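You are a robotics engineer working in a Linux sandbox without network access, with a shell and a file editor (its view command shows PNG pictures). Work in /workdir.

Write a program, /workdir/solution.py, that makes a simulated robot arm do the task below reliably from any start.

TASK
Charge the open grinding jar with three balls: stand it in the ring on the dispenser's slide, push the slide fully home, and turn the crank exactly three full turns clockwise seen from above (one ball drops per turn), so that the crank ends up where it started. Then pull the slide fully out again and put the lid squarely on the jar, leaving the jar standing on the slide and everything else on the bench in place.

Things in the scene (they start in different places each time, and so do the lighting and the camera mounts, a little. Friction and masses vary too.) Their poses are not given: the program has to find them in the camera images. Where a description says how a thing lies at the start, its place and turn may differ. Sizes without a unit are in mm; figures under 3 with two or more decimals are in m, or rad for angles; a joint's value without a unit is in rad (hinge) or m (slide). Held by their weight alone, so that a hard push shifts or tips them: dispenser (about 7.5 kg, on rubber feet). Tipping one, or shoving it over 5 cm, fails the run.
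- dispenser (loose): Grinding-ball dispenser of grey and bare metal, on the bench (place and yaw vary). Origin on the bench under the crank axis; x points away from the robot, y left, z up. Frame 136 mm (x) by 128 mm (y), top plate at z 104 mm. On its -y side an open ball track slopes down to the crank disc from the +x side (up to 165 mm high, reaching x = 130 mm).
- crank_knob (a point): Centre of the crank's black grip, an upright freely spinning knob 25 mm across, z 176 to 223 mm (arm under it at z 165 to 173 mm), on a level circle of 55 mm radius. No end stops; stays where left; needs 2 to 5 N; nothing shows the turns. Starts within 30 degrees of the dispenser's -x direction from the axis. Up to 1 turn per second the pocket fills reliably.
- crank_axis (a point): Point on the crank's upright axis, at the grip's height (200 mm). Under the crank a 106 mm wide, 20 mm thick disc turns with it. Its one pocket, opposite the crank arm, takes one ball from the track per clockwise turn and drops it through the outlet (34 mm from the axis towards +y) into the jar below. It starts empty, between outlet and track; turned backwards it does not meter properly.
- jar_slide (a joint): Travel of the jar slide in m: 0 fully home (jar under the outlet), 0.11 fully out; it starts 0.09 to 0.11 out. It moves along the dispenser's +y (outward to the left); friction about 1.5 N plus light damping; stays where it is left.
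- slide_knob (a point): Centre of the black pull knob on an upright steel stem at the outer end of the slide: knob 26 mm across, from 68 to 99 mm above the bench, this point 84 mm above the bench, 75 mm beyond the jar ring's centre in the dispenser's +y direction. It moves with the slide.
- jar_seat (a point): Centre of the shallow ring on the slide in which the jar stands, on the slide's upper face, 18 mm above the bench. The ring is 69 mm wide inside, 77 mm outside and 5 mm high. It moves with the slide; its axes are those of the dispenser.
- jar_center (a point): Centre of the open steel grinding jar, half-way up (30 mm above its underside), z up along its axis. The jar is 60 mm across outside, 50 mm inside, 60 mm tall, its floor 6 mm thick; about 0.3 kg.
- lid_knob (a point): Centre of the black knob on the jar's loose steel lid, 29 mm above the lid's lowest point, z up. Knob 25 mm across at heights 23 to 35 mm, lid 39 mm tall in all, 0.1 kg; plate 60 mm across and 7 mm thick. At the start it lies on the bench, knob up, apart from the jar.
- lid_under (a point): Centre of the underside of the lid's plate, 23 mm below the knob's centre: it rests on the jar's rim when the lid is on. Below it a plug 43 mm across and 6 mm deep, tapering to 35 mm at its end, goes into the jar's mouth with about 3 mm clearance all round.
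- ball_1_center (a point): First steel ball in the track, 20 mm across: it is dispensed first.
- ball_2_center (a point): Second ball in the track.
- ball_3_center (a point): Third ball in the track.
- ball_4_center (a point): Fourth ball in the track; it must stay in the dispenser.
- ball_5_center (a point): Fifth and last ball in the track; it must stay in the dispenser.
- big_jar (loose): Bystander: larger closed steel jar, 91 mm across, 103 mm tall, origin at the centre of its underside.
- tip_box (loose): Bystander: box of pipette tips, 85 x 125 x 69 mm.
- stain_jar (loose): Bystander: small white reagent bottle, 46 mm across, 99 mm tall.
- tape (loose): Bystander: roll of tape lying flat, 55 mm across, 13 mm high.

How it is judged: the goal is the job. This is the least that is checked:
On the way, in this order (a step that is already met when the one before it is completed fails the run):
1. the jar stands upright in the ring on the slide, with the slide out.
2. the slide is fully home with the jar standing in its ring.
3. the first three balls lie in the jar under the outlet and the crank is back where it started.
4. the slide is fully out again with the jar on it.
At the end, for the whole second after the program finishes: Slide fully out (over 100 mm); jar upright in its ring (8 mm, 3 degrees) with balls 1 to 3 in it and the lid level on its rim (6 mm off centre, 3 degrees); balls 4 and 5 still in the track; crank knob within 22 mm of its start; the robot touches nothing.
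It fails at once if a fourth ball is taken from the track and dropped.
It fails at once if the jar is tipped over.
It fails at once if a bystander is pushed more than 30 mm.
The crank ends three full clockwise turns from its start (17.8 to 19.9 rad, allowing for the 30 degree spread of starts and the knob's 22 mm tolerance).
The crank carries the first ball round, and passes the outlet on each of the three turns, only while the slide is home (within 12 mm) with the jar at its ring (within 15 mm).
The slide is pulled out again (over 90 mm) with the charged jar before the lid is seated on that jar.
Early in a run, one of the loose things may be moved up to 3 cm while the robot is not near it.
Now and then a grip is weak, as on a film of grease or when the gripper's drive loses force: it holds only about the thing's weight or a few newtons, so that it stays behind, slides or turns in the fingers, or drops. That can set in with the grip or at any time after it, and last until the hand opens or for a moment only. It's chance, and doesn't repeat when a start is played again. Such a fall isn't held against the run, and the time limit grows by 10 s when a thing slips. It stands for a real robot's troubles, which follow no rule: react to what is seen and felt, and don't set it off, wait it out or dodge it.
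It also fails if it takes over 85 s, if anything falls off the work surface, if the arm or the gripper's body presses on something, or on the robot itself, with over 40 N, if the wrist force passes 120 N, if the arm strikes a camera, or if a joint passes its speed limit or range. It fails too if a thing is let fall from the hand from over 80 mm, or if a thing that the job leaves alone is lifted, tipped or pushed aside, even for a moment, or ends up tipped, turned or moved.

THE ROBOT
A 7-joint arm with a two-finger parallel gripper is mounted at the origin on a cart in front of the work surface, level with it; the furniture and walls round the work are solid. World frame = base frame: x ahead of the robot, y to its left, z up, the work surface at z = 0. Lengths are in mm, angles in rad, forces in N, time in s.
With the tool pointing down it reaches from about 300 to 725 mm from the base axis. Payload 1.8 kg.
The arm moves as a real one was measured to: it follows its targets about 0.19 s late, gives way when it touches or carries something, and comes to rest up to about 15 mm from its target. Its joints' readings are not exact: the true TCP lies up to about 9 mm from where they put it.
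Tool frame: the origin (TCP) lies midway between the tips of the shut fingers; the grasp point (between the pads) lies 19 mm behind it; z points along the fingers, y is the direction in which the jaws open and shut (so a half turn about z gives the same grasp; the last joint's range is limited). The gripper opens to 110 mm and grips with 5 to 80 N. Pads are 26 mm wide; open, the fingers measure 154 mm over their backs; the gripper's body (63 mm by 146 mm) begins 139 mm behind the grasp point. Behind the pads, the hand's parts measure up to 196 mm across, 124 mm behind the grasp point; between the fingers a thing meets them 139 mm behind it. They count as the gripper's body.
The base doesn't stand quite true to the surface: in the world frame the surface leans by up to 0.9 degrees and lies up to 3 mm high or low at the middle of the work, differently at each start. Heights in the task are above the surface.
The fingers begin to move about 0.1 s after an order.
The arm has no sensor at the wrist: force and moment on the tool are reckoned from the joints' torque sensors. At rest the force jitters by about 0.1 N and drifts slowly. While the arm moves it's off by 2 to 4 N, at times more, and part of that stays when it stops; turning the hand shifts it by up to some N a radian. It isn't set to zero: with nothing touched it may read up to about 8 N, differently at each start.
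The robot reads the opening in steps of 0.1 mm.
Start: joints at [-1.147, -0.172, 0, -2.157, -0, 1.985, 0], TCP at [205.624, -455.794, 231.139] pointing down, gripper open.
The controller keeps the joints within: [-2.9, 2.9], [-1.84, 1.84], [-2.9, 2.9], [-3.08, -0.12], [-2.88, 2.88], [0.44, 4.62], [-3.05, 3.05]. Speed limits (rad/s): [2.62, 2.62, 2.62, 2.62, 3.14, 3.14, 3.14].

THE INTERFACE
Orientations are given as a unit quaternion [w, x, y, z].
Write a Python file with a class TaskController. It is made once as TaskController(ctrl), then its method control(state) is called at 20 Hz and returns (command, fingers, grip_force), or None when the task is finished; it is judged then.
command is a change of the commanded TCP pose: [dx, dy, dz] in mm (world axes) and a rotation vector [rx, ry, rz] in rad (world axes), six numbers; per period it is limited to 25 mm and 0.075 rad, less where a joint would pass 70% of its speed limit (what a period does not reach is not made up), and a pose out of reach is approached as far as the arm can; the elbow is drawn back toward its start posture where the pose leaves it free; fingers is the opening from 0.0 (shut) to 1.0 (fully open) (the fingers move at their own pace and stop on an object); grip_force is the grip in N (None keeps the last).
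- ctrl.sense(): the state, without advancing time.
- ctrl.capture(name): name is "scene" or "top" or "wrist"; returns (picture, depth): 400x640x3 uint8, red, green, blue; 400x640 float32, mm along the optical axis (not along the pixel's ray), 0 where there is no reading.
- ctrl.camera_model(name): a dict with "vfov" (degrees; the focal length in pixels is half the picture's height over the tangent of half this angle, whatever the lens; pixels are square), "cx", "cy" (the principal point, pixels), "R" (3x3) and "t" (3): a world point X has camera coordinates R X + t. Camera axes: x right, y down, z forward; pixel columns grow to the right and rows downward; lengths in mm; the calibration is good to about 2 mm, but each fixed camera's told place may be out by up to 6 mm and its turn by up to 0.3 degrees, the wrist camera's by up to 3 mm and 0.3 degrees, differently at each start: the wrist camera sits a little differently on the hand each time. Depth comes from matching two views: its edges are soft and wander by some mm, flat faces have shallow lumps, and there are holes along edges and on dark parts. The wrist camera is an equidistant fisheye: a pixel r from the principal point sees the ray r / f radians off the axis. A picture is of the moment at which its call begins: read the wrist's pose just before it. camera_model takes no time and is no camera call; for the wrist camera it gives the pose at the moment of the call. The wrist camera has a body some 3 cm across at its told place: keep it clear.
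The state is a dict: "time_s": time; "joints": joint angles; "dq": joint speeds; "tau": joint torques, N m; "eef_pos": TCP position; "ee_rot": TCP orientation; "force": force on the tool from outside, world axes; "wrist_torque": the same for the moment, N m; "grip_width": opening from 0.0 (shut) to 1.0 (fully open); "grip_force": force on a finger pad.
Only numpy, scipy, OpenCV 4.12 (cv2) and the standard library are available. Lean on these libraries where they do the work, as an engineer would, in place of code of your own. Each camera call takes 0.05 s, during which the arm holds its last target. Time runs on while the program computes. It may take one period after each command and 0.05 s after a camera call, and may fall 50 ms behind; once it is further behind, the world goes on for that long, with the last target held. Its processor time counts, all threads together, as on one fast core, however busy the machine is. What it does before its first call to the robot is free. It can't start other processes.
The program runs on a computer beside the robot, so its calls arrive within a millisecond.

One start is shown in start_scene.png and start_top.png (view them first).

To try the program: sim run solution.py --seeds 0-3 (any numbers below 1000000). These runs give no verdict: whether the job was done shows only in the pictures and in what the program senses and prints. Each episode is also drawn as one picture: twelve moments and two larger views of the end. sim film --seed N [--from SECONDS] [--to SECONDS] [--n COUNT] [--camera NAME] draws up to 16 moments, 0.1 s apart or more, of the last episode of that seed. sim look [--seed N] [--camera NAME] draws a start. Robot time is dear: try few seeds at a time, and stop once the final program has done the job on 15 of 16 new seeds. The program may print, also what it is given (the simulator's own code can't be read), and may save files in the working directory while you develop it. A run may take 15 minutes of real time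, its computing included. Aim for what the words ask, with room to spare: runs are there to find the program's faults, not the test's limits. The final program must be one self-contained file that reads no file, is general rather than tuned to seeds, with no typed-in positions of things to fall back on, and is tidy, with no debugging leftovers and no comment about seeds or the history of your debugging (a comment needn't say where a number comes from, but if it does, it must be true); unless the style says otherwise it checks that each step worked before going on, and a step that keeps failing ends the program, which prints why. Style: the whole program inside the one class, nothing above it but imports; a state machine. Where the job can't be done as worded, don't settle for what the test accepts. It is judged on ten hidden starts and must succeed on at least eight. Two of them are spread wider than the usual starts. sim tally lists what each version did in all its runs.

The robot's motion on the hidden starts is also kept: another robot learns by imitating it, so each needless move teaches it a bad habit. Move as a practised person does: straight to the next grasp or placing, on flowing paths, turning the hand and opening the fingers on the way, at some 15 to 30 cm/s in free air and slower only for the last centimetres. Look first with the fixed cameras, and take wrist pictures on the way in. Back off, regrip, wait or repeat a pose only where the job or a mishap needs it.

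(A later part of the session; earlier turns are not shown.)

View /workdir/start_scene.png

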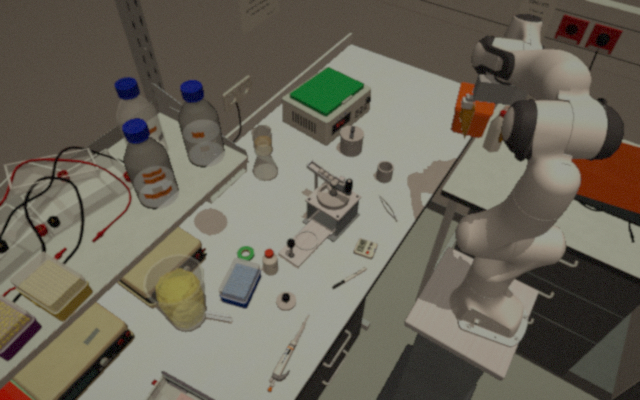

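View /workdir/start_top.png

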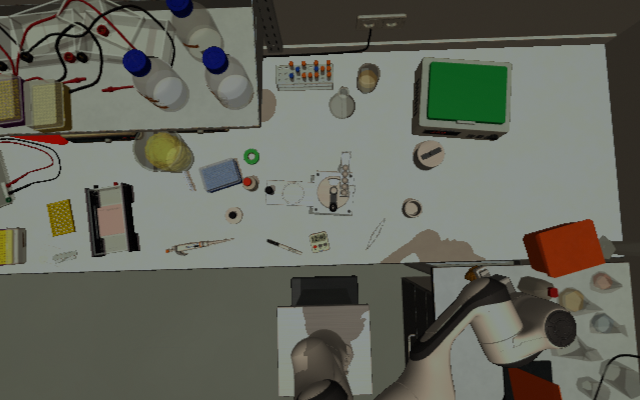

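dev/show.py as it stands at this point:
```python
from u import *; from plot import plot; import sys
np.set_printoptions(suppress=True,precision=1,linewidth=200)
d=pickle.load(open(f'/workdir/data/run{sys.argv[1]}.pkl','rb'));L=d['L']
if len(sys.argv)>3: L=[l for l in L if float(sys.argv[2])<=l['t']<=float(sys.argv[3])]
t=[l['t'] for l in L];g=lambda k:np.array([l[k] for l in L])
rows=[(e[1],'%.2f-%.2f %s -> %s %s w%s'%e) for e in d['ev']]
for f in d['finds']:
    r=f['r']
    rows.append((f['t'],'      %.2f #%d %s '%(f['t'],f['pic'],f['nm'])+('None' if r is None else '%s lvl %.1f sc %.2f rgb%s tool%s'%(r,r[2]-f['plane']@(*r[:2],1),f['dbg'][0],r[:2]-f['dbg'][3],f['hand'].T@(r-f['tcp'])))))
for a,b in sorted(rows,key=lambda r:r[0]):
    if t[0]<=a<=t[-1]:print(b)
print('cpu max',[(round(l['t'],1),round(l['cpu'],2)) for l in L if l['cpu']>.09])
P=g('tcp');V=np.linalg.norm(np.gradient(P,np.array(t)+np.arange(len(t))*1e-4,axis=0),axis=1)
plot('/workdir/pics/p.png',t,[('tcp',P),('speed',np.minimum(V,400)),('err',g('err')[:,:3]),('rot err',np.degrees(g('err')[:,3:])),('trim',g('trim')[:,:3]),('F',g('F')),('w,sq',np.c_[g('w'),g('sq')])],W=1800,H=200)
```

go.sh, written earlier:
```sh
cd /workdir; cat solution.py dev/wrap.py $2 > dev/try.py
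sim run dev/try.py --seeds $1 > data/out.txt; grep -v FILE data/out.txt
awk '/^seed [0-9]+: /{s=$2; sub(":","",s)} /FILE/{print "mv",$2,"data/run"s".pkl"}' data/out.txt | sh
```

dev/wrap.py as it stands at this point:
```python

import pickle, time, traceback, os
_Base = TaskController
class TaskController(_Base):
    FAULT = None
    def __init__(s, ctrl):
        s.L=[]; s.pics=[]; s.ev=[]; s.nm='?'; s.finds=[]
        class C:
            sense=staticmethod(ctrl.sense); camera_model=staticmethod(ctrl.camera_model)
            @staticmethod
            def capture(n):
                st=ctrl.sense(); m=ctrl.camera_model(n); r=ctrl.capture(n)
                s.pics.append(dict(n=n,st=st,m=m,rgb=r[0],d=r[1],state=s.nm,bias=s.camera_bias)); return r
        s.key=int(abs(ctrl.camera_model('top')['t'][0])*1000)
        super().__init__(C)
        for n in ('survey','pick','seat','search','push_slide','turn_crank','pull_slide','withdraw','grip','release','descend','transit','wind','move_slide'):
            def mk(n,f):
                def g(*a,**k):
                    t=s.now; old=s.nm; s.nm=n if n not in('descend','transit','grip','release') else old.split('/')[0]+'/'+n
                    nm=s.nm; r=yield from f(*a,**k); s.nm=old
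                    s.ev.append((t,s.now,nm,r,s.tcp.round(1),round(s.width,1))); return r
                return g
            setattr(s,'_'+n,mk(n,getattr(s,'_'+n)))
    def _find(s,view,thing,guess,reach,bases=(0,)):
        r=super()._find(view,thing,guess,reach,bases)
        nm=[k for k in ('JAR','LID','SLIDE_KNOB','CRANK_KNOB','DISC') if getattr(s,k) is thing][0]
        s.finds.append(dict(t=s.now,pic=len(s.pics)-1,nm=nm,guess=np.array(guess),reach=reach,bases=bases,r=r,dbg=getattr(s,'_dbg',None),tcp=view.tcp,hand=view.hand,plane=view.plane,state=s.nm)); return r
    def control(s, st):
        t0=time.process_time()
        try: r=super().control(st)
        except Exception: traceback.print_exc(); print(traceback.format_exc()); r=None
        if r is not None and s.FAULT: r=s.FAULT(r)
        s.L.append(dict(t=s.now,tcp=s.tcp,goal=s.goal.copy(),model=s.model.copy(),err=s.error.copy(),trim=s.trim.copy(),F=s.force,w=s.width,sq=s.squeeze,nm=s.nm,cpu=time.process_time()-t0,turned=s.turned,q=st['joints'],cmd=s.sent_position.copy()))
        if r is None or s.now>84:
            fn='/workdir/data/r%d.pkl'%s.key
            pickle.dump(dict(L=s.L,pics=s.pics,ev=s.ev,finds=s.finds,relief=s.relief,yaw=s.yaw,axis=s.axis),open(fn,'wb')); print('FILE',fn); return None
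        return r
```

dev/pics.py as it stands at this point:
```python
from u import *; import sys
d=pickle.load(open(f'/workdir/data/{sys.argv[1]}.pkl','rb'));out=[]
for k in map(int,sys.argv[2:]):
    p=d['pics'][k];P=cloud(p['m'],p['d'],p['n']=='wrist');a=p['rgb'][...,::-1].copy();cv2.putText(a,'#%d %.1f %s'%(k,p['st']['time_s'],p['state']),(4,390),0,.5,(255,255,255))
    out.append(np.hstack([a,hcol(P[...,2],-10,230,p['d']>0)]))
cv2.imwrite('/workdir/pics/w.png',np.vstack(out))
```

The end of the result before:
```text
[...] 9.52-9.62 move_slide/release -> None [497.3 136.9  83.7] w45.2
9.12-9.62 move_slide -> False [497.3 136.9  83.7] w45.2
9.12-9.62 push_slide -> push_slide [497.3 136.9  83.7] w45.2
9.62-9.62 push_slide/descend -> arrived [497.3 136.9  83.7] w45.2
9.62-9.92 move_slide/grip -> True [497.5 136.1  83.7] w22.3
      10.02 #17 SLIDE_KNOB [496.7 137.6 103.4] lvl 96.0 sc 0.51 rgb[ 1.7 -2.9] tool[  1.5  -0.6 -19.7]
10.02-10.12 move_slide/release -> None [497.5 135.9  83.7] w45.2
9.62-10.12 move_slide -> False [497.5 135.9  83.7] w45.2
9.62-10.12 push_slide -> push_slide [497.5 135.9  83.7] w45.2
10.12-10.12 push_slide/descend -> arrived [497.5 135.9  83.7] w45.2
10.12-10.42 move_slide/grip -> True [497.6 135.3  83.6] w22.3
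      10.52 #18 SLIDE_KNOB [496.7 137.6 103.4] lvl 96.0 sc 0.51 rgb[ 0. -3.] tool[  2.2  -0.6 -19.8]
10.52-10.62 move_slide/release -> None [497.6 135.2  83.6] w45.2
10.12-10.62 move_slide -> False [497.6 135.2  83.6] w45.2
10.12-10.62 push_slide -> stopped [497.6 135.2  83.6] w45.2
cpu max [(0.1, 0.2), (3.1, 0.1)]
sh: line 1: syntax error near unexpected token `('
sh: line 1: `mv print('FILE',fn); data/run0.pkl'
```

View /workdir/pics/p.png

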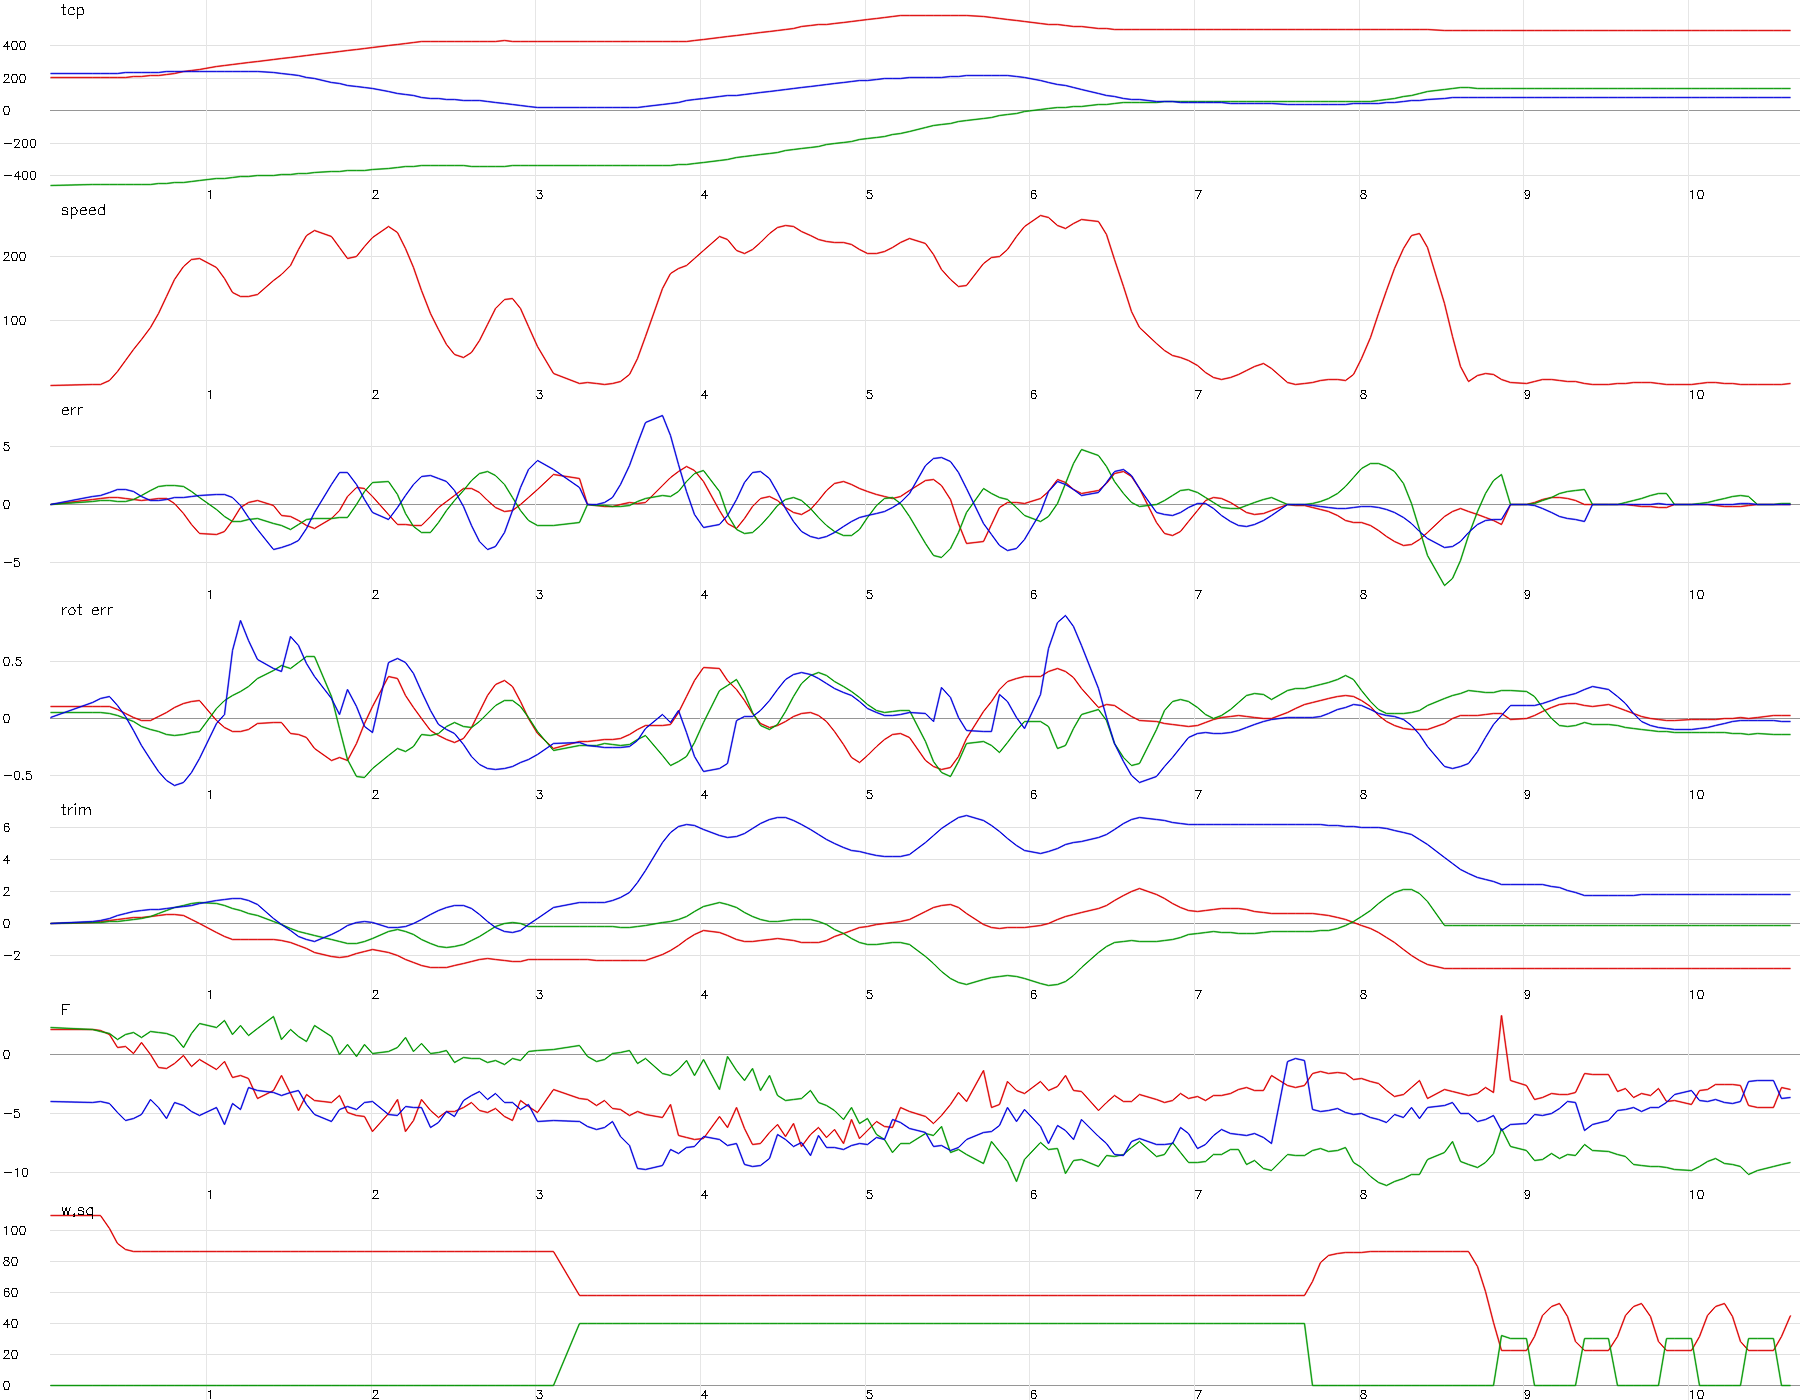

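View /workdir/pics/film_42_0.png

```bash
cd /workdir; ls -la data/r[0-9]*; df -h . | tail -1; rm data/r[0-9]*; python3 - <<'E'
s=open('dev/wrap.py').read()
s=s.replace("            pickle.dump(dict(L","            for p in s.pics: p['rgb']=cv2.imencode('.jpg',p['rgb'],[1,97])[1]; p['d']=cv2.imencode('.png',np.clip(p['d']*10,0,65535).astype(np.uint16))[1]\n            pickle.dump(dict(L")
open('dev/wrap.py','w').write(s)
s=open('dev/u.py').read()
s+='''def unpack(p):
    if p['d'].dtype==np.uint8: p['rgb']=cv2.imdecode(p['rgb'],1); p['d']=cv2.imdecode(p['d'],-1).astype('f4')/10
    return p
'''
open('dev/u.py','w').write(s)
E
sed -i "s/p=d\['pics'\]\[k\]/p=unpack(d['pics'][k])/" dev/pics.py; bash dev/go.sh 8; python3 dev/show.py 8
```

View /workdir/pics/p.png

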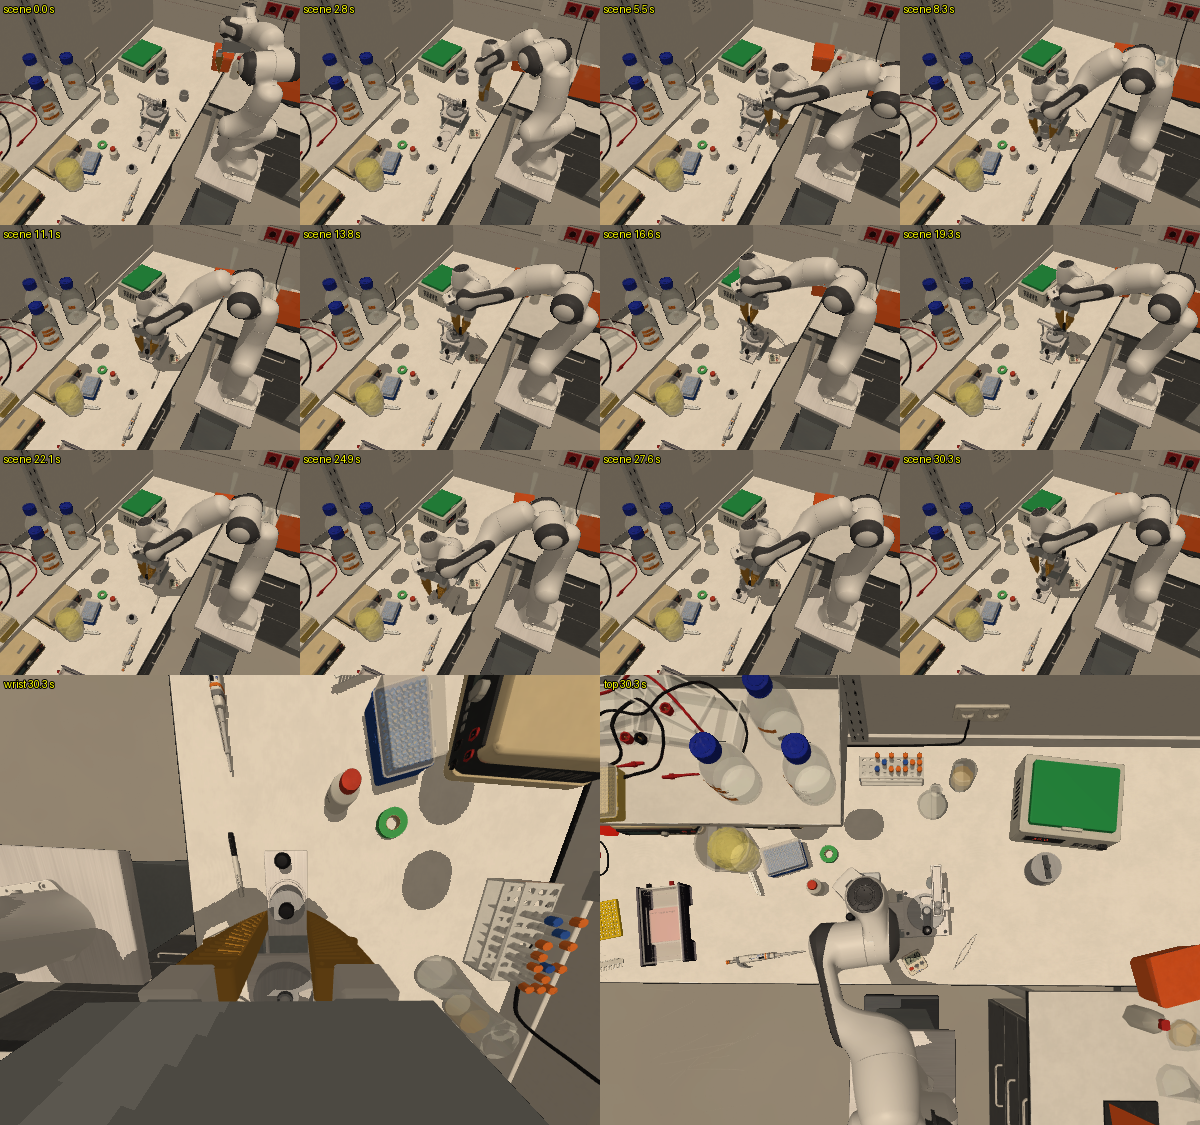

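```text
-rw-r--r-- 1 agent agent 67108864 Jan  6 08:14 data/r10358.pkl
/dev/vda        252G  2.9G   79G   4% /
seed 8: ran (36.27 s, 0.82 s of it while the program computed)
  peaks (forces smoothed over 0.04 s; joint_speed as a share of its limit): {'wrist_N': 9.4, 'joint_speed': 0.39}
  printed:
    Done: the jar is charged and closed.
seed 8 drawn, picture: /workdir/pics/film_43_8.png
1 run
0.00-0.05 survey -> pick [ 205.9 -456.3  232. ] w109.9
      3.40 #1 JAR [481.  334.4  58.8] lvl 57.5 sc 0.72 rgb[-0.5  3.5] tool[ 158.5 -139.    73.4]
      3.75 #2 JAR [483.2 332.7  61.5] lvl 58.1 sc 0.75 rgb[0. 0.] tool[110.  -61.4  54.5]
      4.10 #3 JAR [483.  337.8  62.8] lvl 58.4 sc 0.71 rgb[-1.5  1. ] tool[ 31.4 -16.7  34.3]
0.05-4.15 pick/transit -> None [479.5 321.9  91.2] w86.0
      4.45 #4 JAR [482.7 337.9  63.4] lvl 58.7 sc 0.70 rgb[-1.5 -1. ] tool[2.  1.7 6.9]
4.15-4.85 pick/descend -> arrived [481.2 339.6  24.9] w86.0
4.85-5.15 pick/grip -> True [481.5 338.3  22.7] w56.2
0.05-5.15 pick -> seat [481.5 338.3  22.7] w56.2
      5.65 #6 JAR [477.9 338.2  77.2] lvl 72.4 sc 0.60 rgb[-2. -1.] tool[  0.6  -0.4 -41.1]
      6.55 #7 JAR [415.3 167.6 115.1] lvl 110.6 sc 0.62 rgb[-1. -2.] tool[  0.7  -0.2 -41.4]
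      6.55 #7 SLIDE_KNOB [518.6  76.3 103.2] lvl 96.0 sc 0.52 rgb[ 2.5 -3.7] tool[-50.1 127.7 -27. ]
      6.90 #8 JAR [410.8  90.9 123.3] lvl 118.8 sc 0.59 rgb[ 0. -2.] tool[  0.8  -0.1 -41.4]
      6.90 #8 SLIDE_KNOB [515.6  77.3 102.1] lvl 96.0 sc 0.77 rgb[0. 0.] tool[  2.4 105.2 -18.2]
      7.25 #9 JAR [455.8  22.8 130.8] lvl 126.1 sc 0.61 rgb[ 0. -2.] tool[  0.7  -0.1 -41.3]
      7.25 #9 SLIDE_KNOB [517.   73.1 100.4] lvl 96.0 sc 0.74 rgb[ 1.4 -1.2] tool[ 48.3  63.2 -10.7]
5.15-7.45 seat/transit -> None [510.1   0.5  85.1] w56.2
      7.60 #10 JAR [521.7  -0.4 118.6] lvl 114.1 sc 0.62 rgb[ 0. -2.] tool[  0.7  -0.  -41.3]
      7.60 #10 SLIDE_KNOB [517.1  72.6  99.2] lvl 96.0 sc 0.75 rgb[ 0.2 -0.6] tool[ 73.9   6.3 -23.2]
7.45-8.90 seat/descend -> touched [530.9  -3.3  40.4] w56.2
      8.95 #11 JAR [530.3  -1.8  81.9] lvl 77.5 sc 0.64 rgb[ 0. -2.] tool[  0.8   0.  -41.5]
      8.95 #11 SLIDE_KNOB [516.2  73.8  98.9] lvl 96.0 sc 0.72 rgb[-2.  -0.8] tool[ 77.3  -2.2 -60.1]
8.95-9.15 seat/release -> None [531.8  -3.1  40.8] w78.3
5.15-9.15 seat -> push_slide [531.8  -3.1  40.8] w78.3
9.90-10.25 push_slide/descend -> arrived [516.8  76.1  77.7] w54.4
      10.30 #12 JAR [532.1   1.3  82.4] lvl 76.4 sc 0.59 rgb[0. 0.] tool[-76.3   3.5  -3.3]
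10.30-10.65 move_slide/grip -> True [517.   75.9  77.5] w22.3
12.20-12.40 move_slide/release -> None [532.4 -32.8  77.7] w45.2
10.30-12.45 move_slide -> True [532.4 -33.   77.7] w50.9
9.15-12.45 push_slide -> turn_crank [532.4 -33.   77.7] w50.9
      12.45 #13 SLIDE_KNOB [532.5 -34.7 100.7] lvl 96.0 sc 0.78 rgb[-0.6 -3.1] tool[ -2.2   0.  -22.9]
      13.20 #14 CRANK_KNOB None
      13.20 #14 DISC [ 548.6 -144.9  132.1] lvl 124.6 sc 0.31 rgb[-1. -3.] tool[-97.1   4.   32.8]
      13.20 #14 SLIDE_KNOB [533.  -37.3 100.8] lvl 96.0 sc 0.75 rgb[ 0.4 -1.7] tool[12.3  5.  61.5]
      13.55 #15 CRANK_KNOB [ 493.8 -143.7  226.7] lvl 220.0 sc 0.56 rgb[0. 0.] tool[-44.7 -23.7  11.8]
      13.55 #15 DISC [ 548.2 -148.6  131.7] lvl 124.5 sc 0.48 rgb[-1.5 -1.5] tool[-55.7  28.8 107.3]
      13.55 #15 SLIDE_KNOB [532.7 -42.2 100.2] lvl 96.0 sc 0.70 rgb[0.8 0.2] tool[ 52.5  29.7 136.3]
12.45-13.70 turn_crank/transit -> None [ 502.2 -127.9  256.4] w54.0
      13.90 #16 CRANK_KNOB [ 491.8 -144.7  225.6] lvl 220.0 sc 0.62 rgb[0. 0.] tool[ 2.1 -1.5 24.8]
      13.90 #16 DISC [ 546.3 -147.8  130.4] lvl 124.5 sc 0.48 rgb[-1.  2.] tool[ -6.7  51.5 120.5]
      13.90 #16 SLIDE_KNOB [531.6 -43.2  99. ] lvl 96.0 sc 0.70 rgb[-0.1 -1. ] tool[ 99.7  52.4 149.2]
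      14.25 #17 CRANK_KNOB [ 491.8 -143.7  225.6] lvl 220.0 sc 0.74 rgb[0. 0.] tool[-0.9 -0.6  3.1]
      14.25 #17 DISC [ 547.8 -148.4  130.4] lvl 124.5 sc 0.46 rgb[-0.5  0.5] tool[-12.1  54.3  98.5]
      14.25 #17 SLIDE_KNOB [531.7 -42.3  99. ] lvl 96.0 sc 0.70 rgb[ 1.1 -2.2] tool[ 96.   55.1 127.3]
13.70-14.50 turn_crank/descend -> arrived [ 491.2 -144.3  195.4] w54.0
14.50-14.80 turn_crank/grip -> True [ 491.9 -142.9  190.7] w21.8
      14.85 #18 CRANK_KNOB [ 491.8 -142.7  225.5] lvl 220.0 sc 0.34 rgb[0. 0.] tool[ -0.7  -0.3 -34.8]
14.80-20.95 wind -> True [ 492.1 -139.4  190.7] w21.8
      21.00 #19 CRANK_KNOB [ 490.9 -138.2  225.5] lvl 220.0 sc 0.47 rgb[0. 0.] tool[  0.2  -1.3 -34.8]
21.00-21.20 turn_crank/release -> None [ 494.  -134.5  190.4] w44.9
12.45-21.20 turn_crank -> pull_slide [ 494.  -134.5  190.4] w44.9
      21.35 #20 SLIDE_KNOB [531.8 -40.3  99.2] lvl 96.0 sc 0.72 rgb[ 1.1 -1. ] tool[88.6 50.6 88.6]
      21.70 #21 SLIDE_KNOB [532.  -41.3  99.2] lvl 96.0 sc 0.75 rgb[-0.8 -0. ] tool[ 89.4  52.4 109.5]
      22.05 #22 SLIDE_KNOB [532.4 -41.7  99.8] lvl 96.0 sc 0.63 rgb[-0.6 -0.4] tool[ 64.4  37.4 148.8]
      22.40 #23 SLIDE_KNOB [533.  -38.4 100.7] lvl 96.0 sc 0.74 rgb[ 1.7 -0.7] tool[21.1 18.  94.5]
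21.20-22.50 pull_slide/transit -> None [523.6 -48.7 154.1] w54.0
      22.75 #24 SLIDE_KNOB [533.  -35.8 100.8] lvl 96.0 sc 0.74 rgb[-0.1 -2.4] tool[ 2.   1.1 16.6]
22.50-23.05 pull_slide/descend -> arrived [533.6 -36.4  80.6] w54.0
23.05-23.35 move_slide/grip -> True [533.  -35.   76.1] w22.3
25.25-25.45 move_slide/release -> None [517.5  74.4  75.8] w45.2
23.05-25.50 move_slide -> True [517.5  74.2  75.8] w50.9
      25.50 #26 SLIDE_KNOB [517.   75.4 100.5] lvl 96.0 sc 0.72 rgb[-0.9 -4. ] tool[  0.4  -0.1 -24.7]
21.20-25.55 pull_slide -> pick [517.4  74.1  75.8] w52.9
      25.55 #27 JAR [531.6   3.8  82.3] lvl 76.5 sc 0.57 rgb[0. 0.] tool[-71.7   4.1  -4.7]
      27.76 #28 LID None
      28.11 #29 LID None
      28.46 #30 LID [ 479.5 -462.5   19.4] lvl 13.0 sc 0.51 rgb[-0.5 -1.5] tool[-25.7  20.8  57.6]
25.55-28.51 pick/transit -> None [ 468.8 -449.6   67.9] w52.0
      28.81 #31 LID [ 479.5 -462.2   18.9] lvl 12.8 sc 0.74 rgb[ 0.  -0.5] tool[-1.4  3.9 29.5]
28.51-29.26 pick/descend -> arrived [ 478.3 -460.9   21.5] w52.0
29.26-29.56 pick/grip -> True [ 480.9 -462.3   22.7] w21.0
25.55-29.56 pick -> seat [ 480.9 -462.3   22.7] w21.0
      30.01 #32 LID [ 481.3 -458.7   28.7] lvl 22.5 sc 0.38 rgb[ 0.  -0.5] tool[0.9 0.2 3.8]
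      31.51 #33 LID [ 387.5 -128.6  111.6] lvl 106.5 sc 0.39 rgb[-0.5 -1.5] tool[ 0.5 -0.4  3.7]
      31.51 #33 SLIDE_KNOB [511.   67.9  96.8] lvl 96.0 sc 0.69 rgb[0. 0.] tool[176.7 151.1  13.8]
      31.86 #34 LID [415.1 -62.9 118.2] lvl 113.2 sc 0.37 rgb[-0.5 -1.5] tool[-0.1  0.   3.8]
      31.86 #34 SLIDE_KNOB [513.   69.9  98.5] lvl 96.0 sc 0.71 rgb[0. 0.] tool[117.3 116.5  20. ]
      32.21 #35 LID [489.3  -8.5 127.3] lvl 122.5 sc 0.35 rgb[-1.5 -2. ] tool[ 0.  -0.5  3.8]
      32.21 #35 SLIDE_KNOB [517.6  72.1  99.3] lvl 96.0 sc 0.69 rgb[1.6 1.2] tool[75.8 39.9 30.3]
29.56-32.26 seat/transit -> None [510.9  -3.  130.8] w21.0
      32.56 #36 LID [528.1  -0.3 109.5] lvl 104.7 sc 0.38 rgb[ 1.5 -1.5] tool[-0.6 -0.   3.8]
      32.56 #36 SLIDE_KNOB [516.7  72.7  99.1] lvl 96.0 sc 0.70 rgb[-0.9  0.6] tool[73.5 -0.7 12.6]
32.26-33.61 seat/descend -> touched [532.7   0.9  93. ] w21.0
      33.66 #37 LID [532.3   0.8  89.3] lvl 84.7 sc 0.36 rgb[-0.5 -1.5] tool[ 0.  -0.5  3.7]
      33.66 #37 SLIDE_KNOB [516.3  73.7  99. ] lvl 96.0 sc 0.71 rgb[-0.4 -2. ] tool[74.2 -5.3 -8. ]
33.66-33.86 seat/release -> None [533.    0.6  93.1] w43.7
29.56-33.86 seat -> withdraw [533.    0.6  93.1] w43.7
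33.86-34.66 withdraw -> done [536.7   1.5 152.9] w52.0
      34.66 #38 SLIDE_KNOB [517.   71.4  99.1] lvl 96.0 sc 0.65 rgb[-1.3 -0.3] tool[73.7 -9.4 51.3]
      34.66 #38 LID [532.8  -1.8  89.7] lvl 84.9 sc 0.72 rgb[ 0. -2.] tool[-0.8 -5.2 62.5]
cpu max [(0.1, 0.23), (5.0, 0.09)]
```

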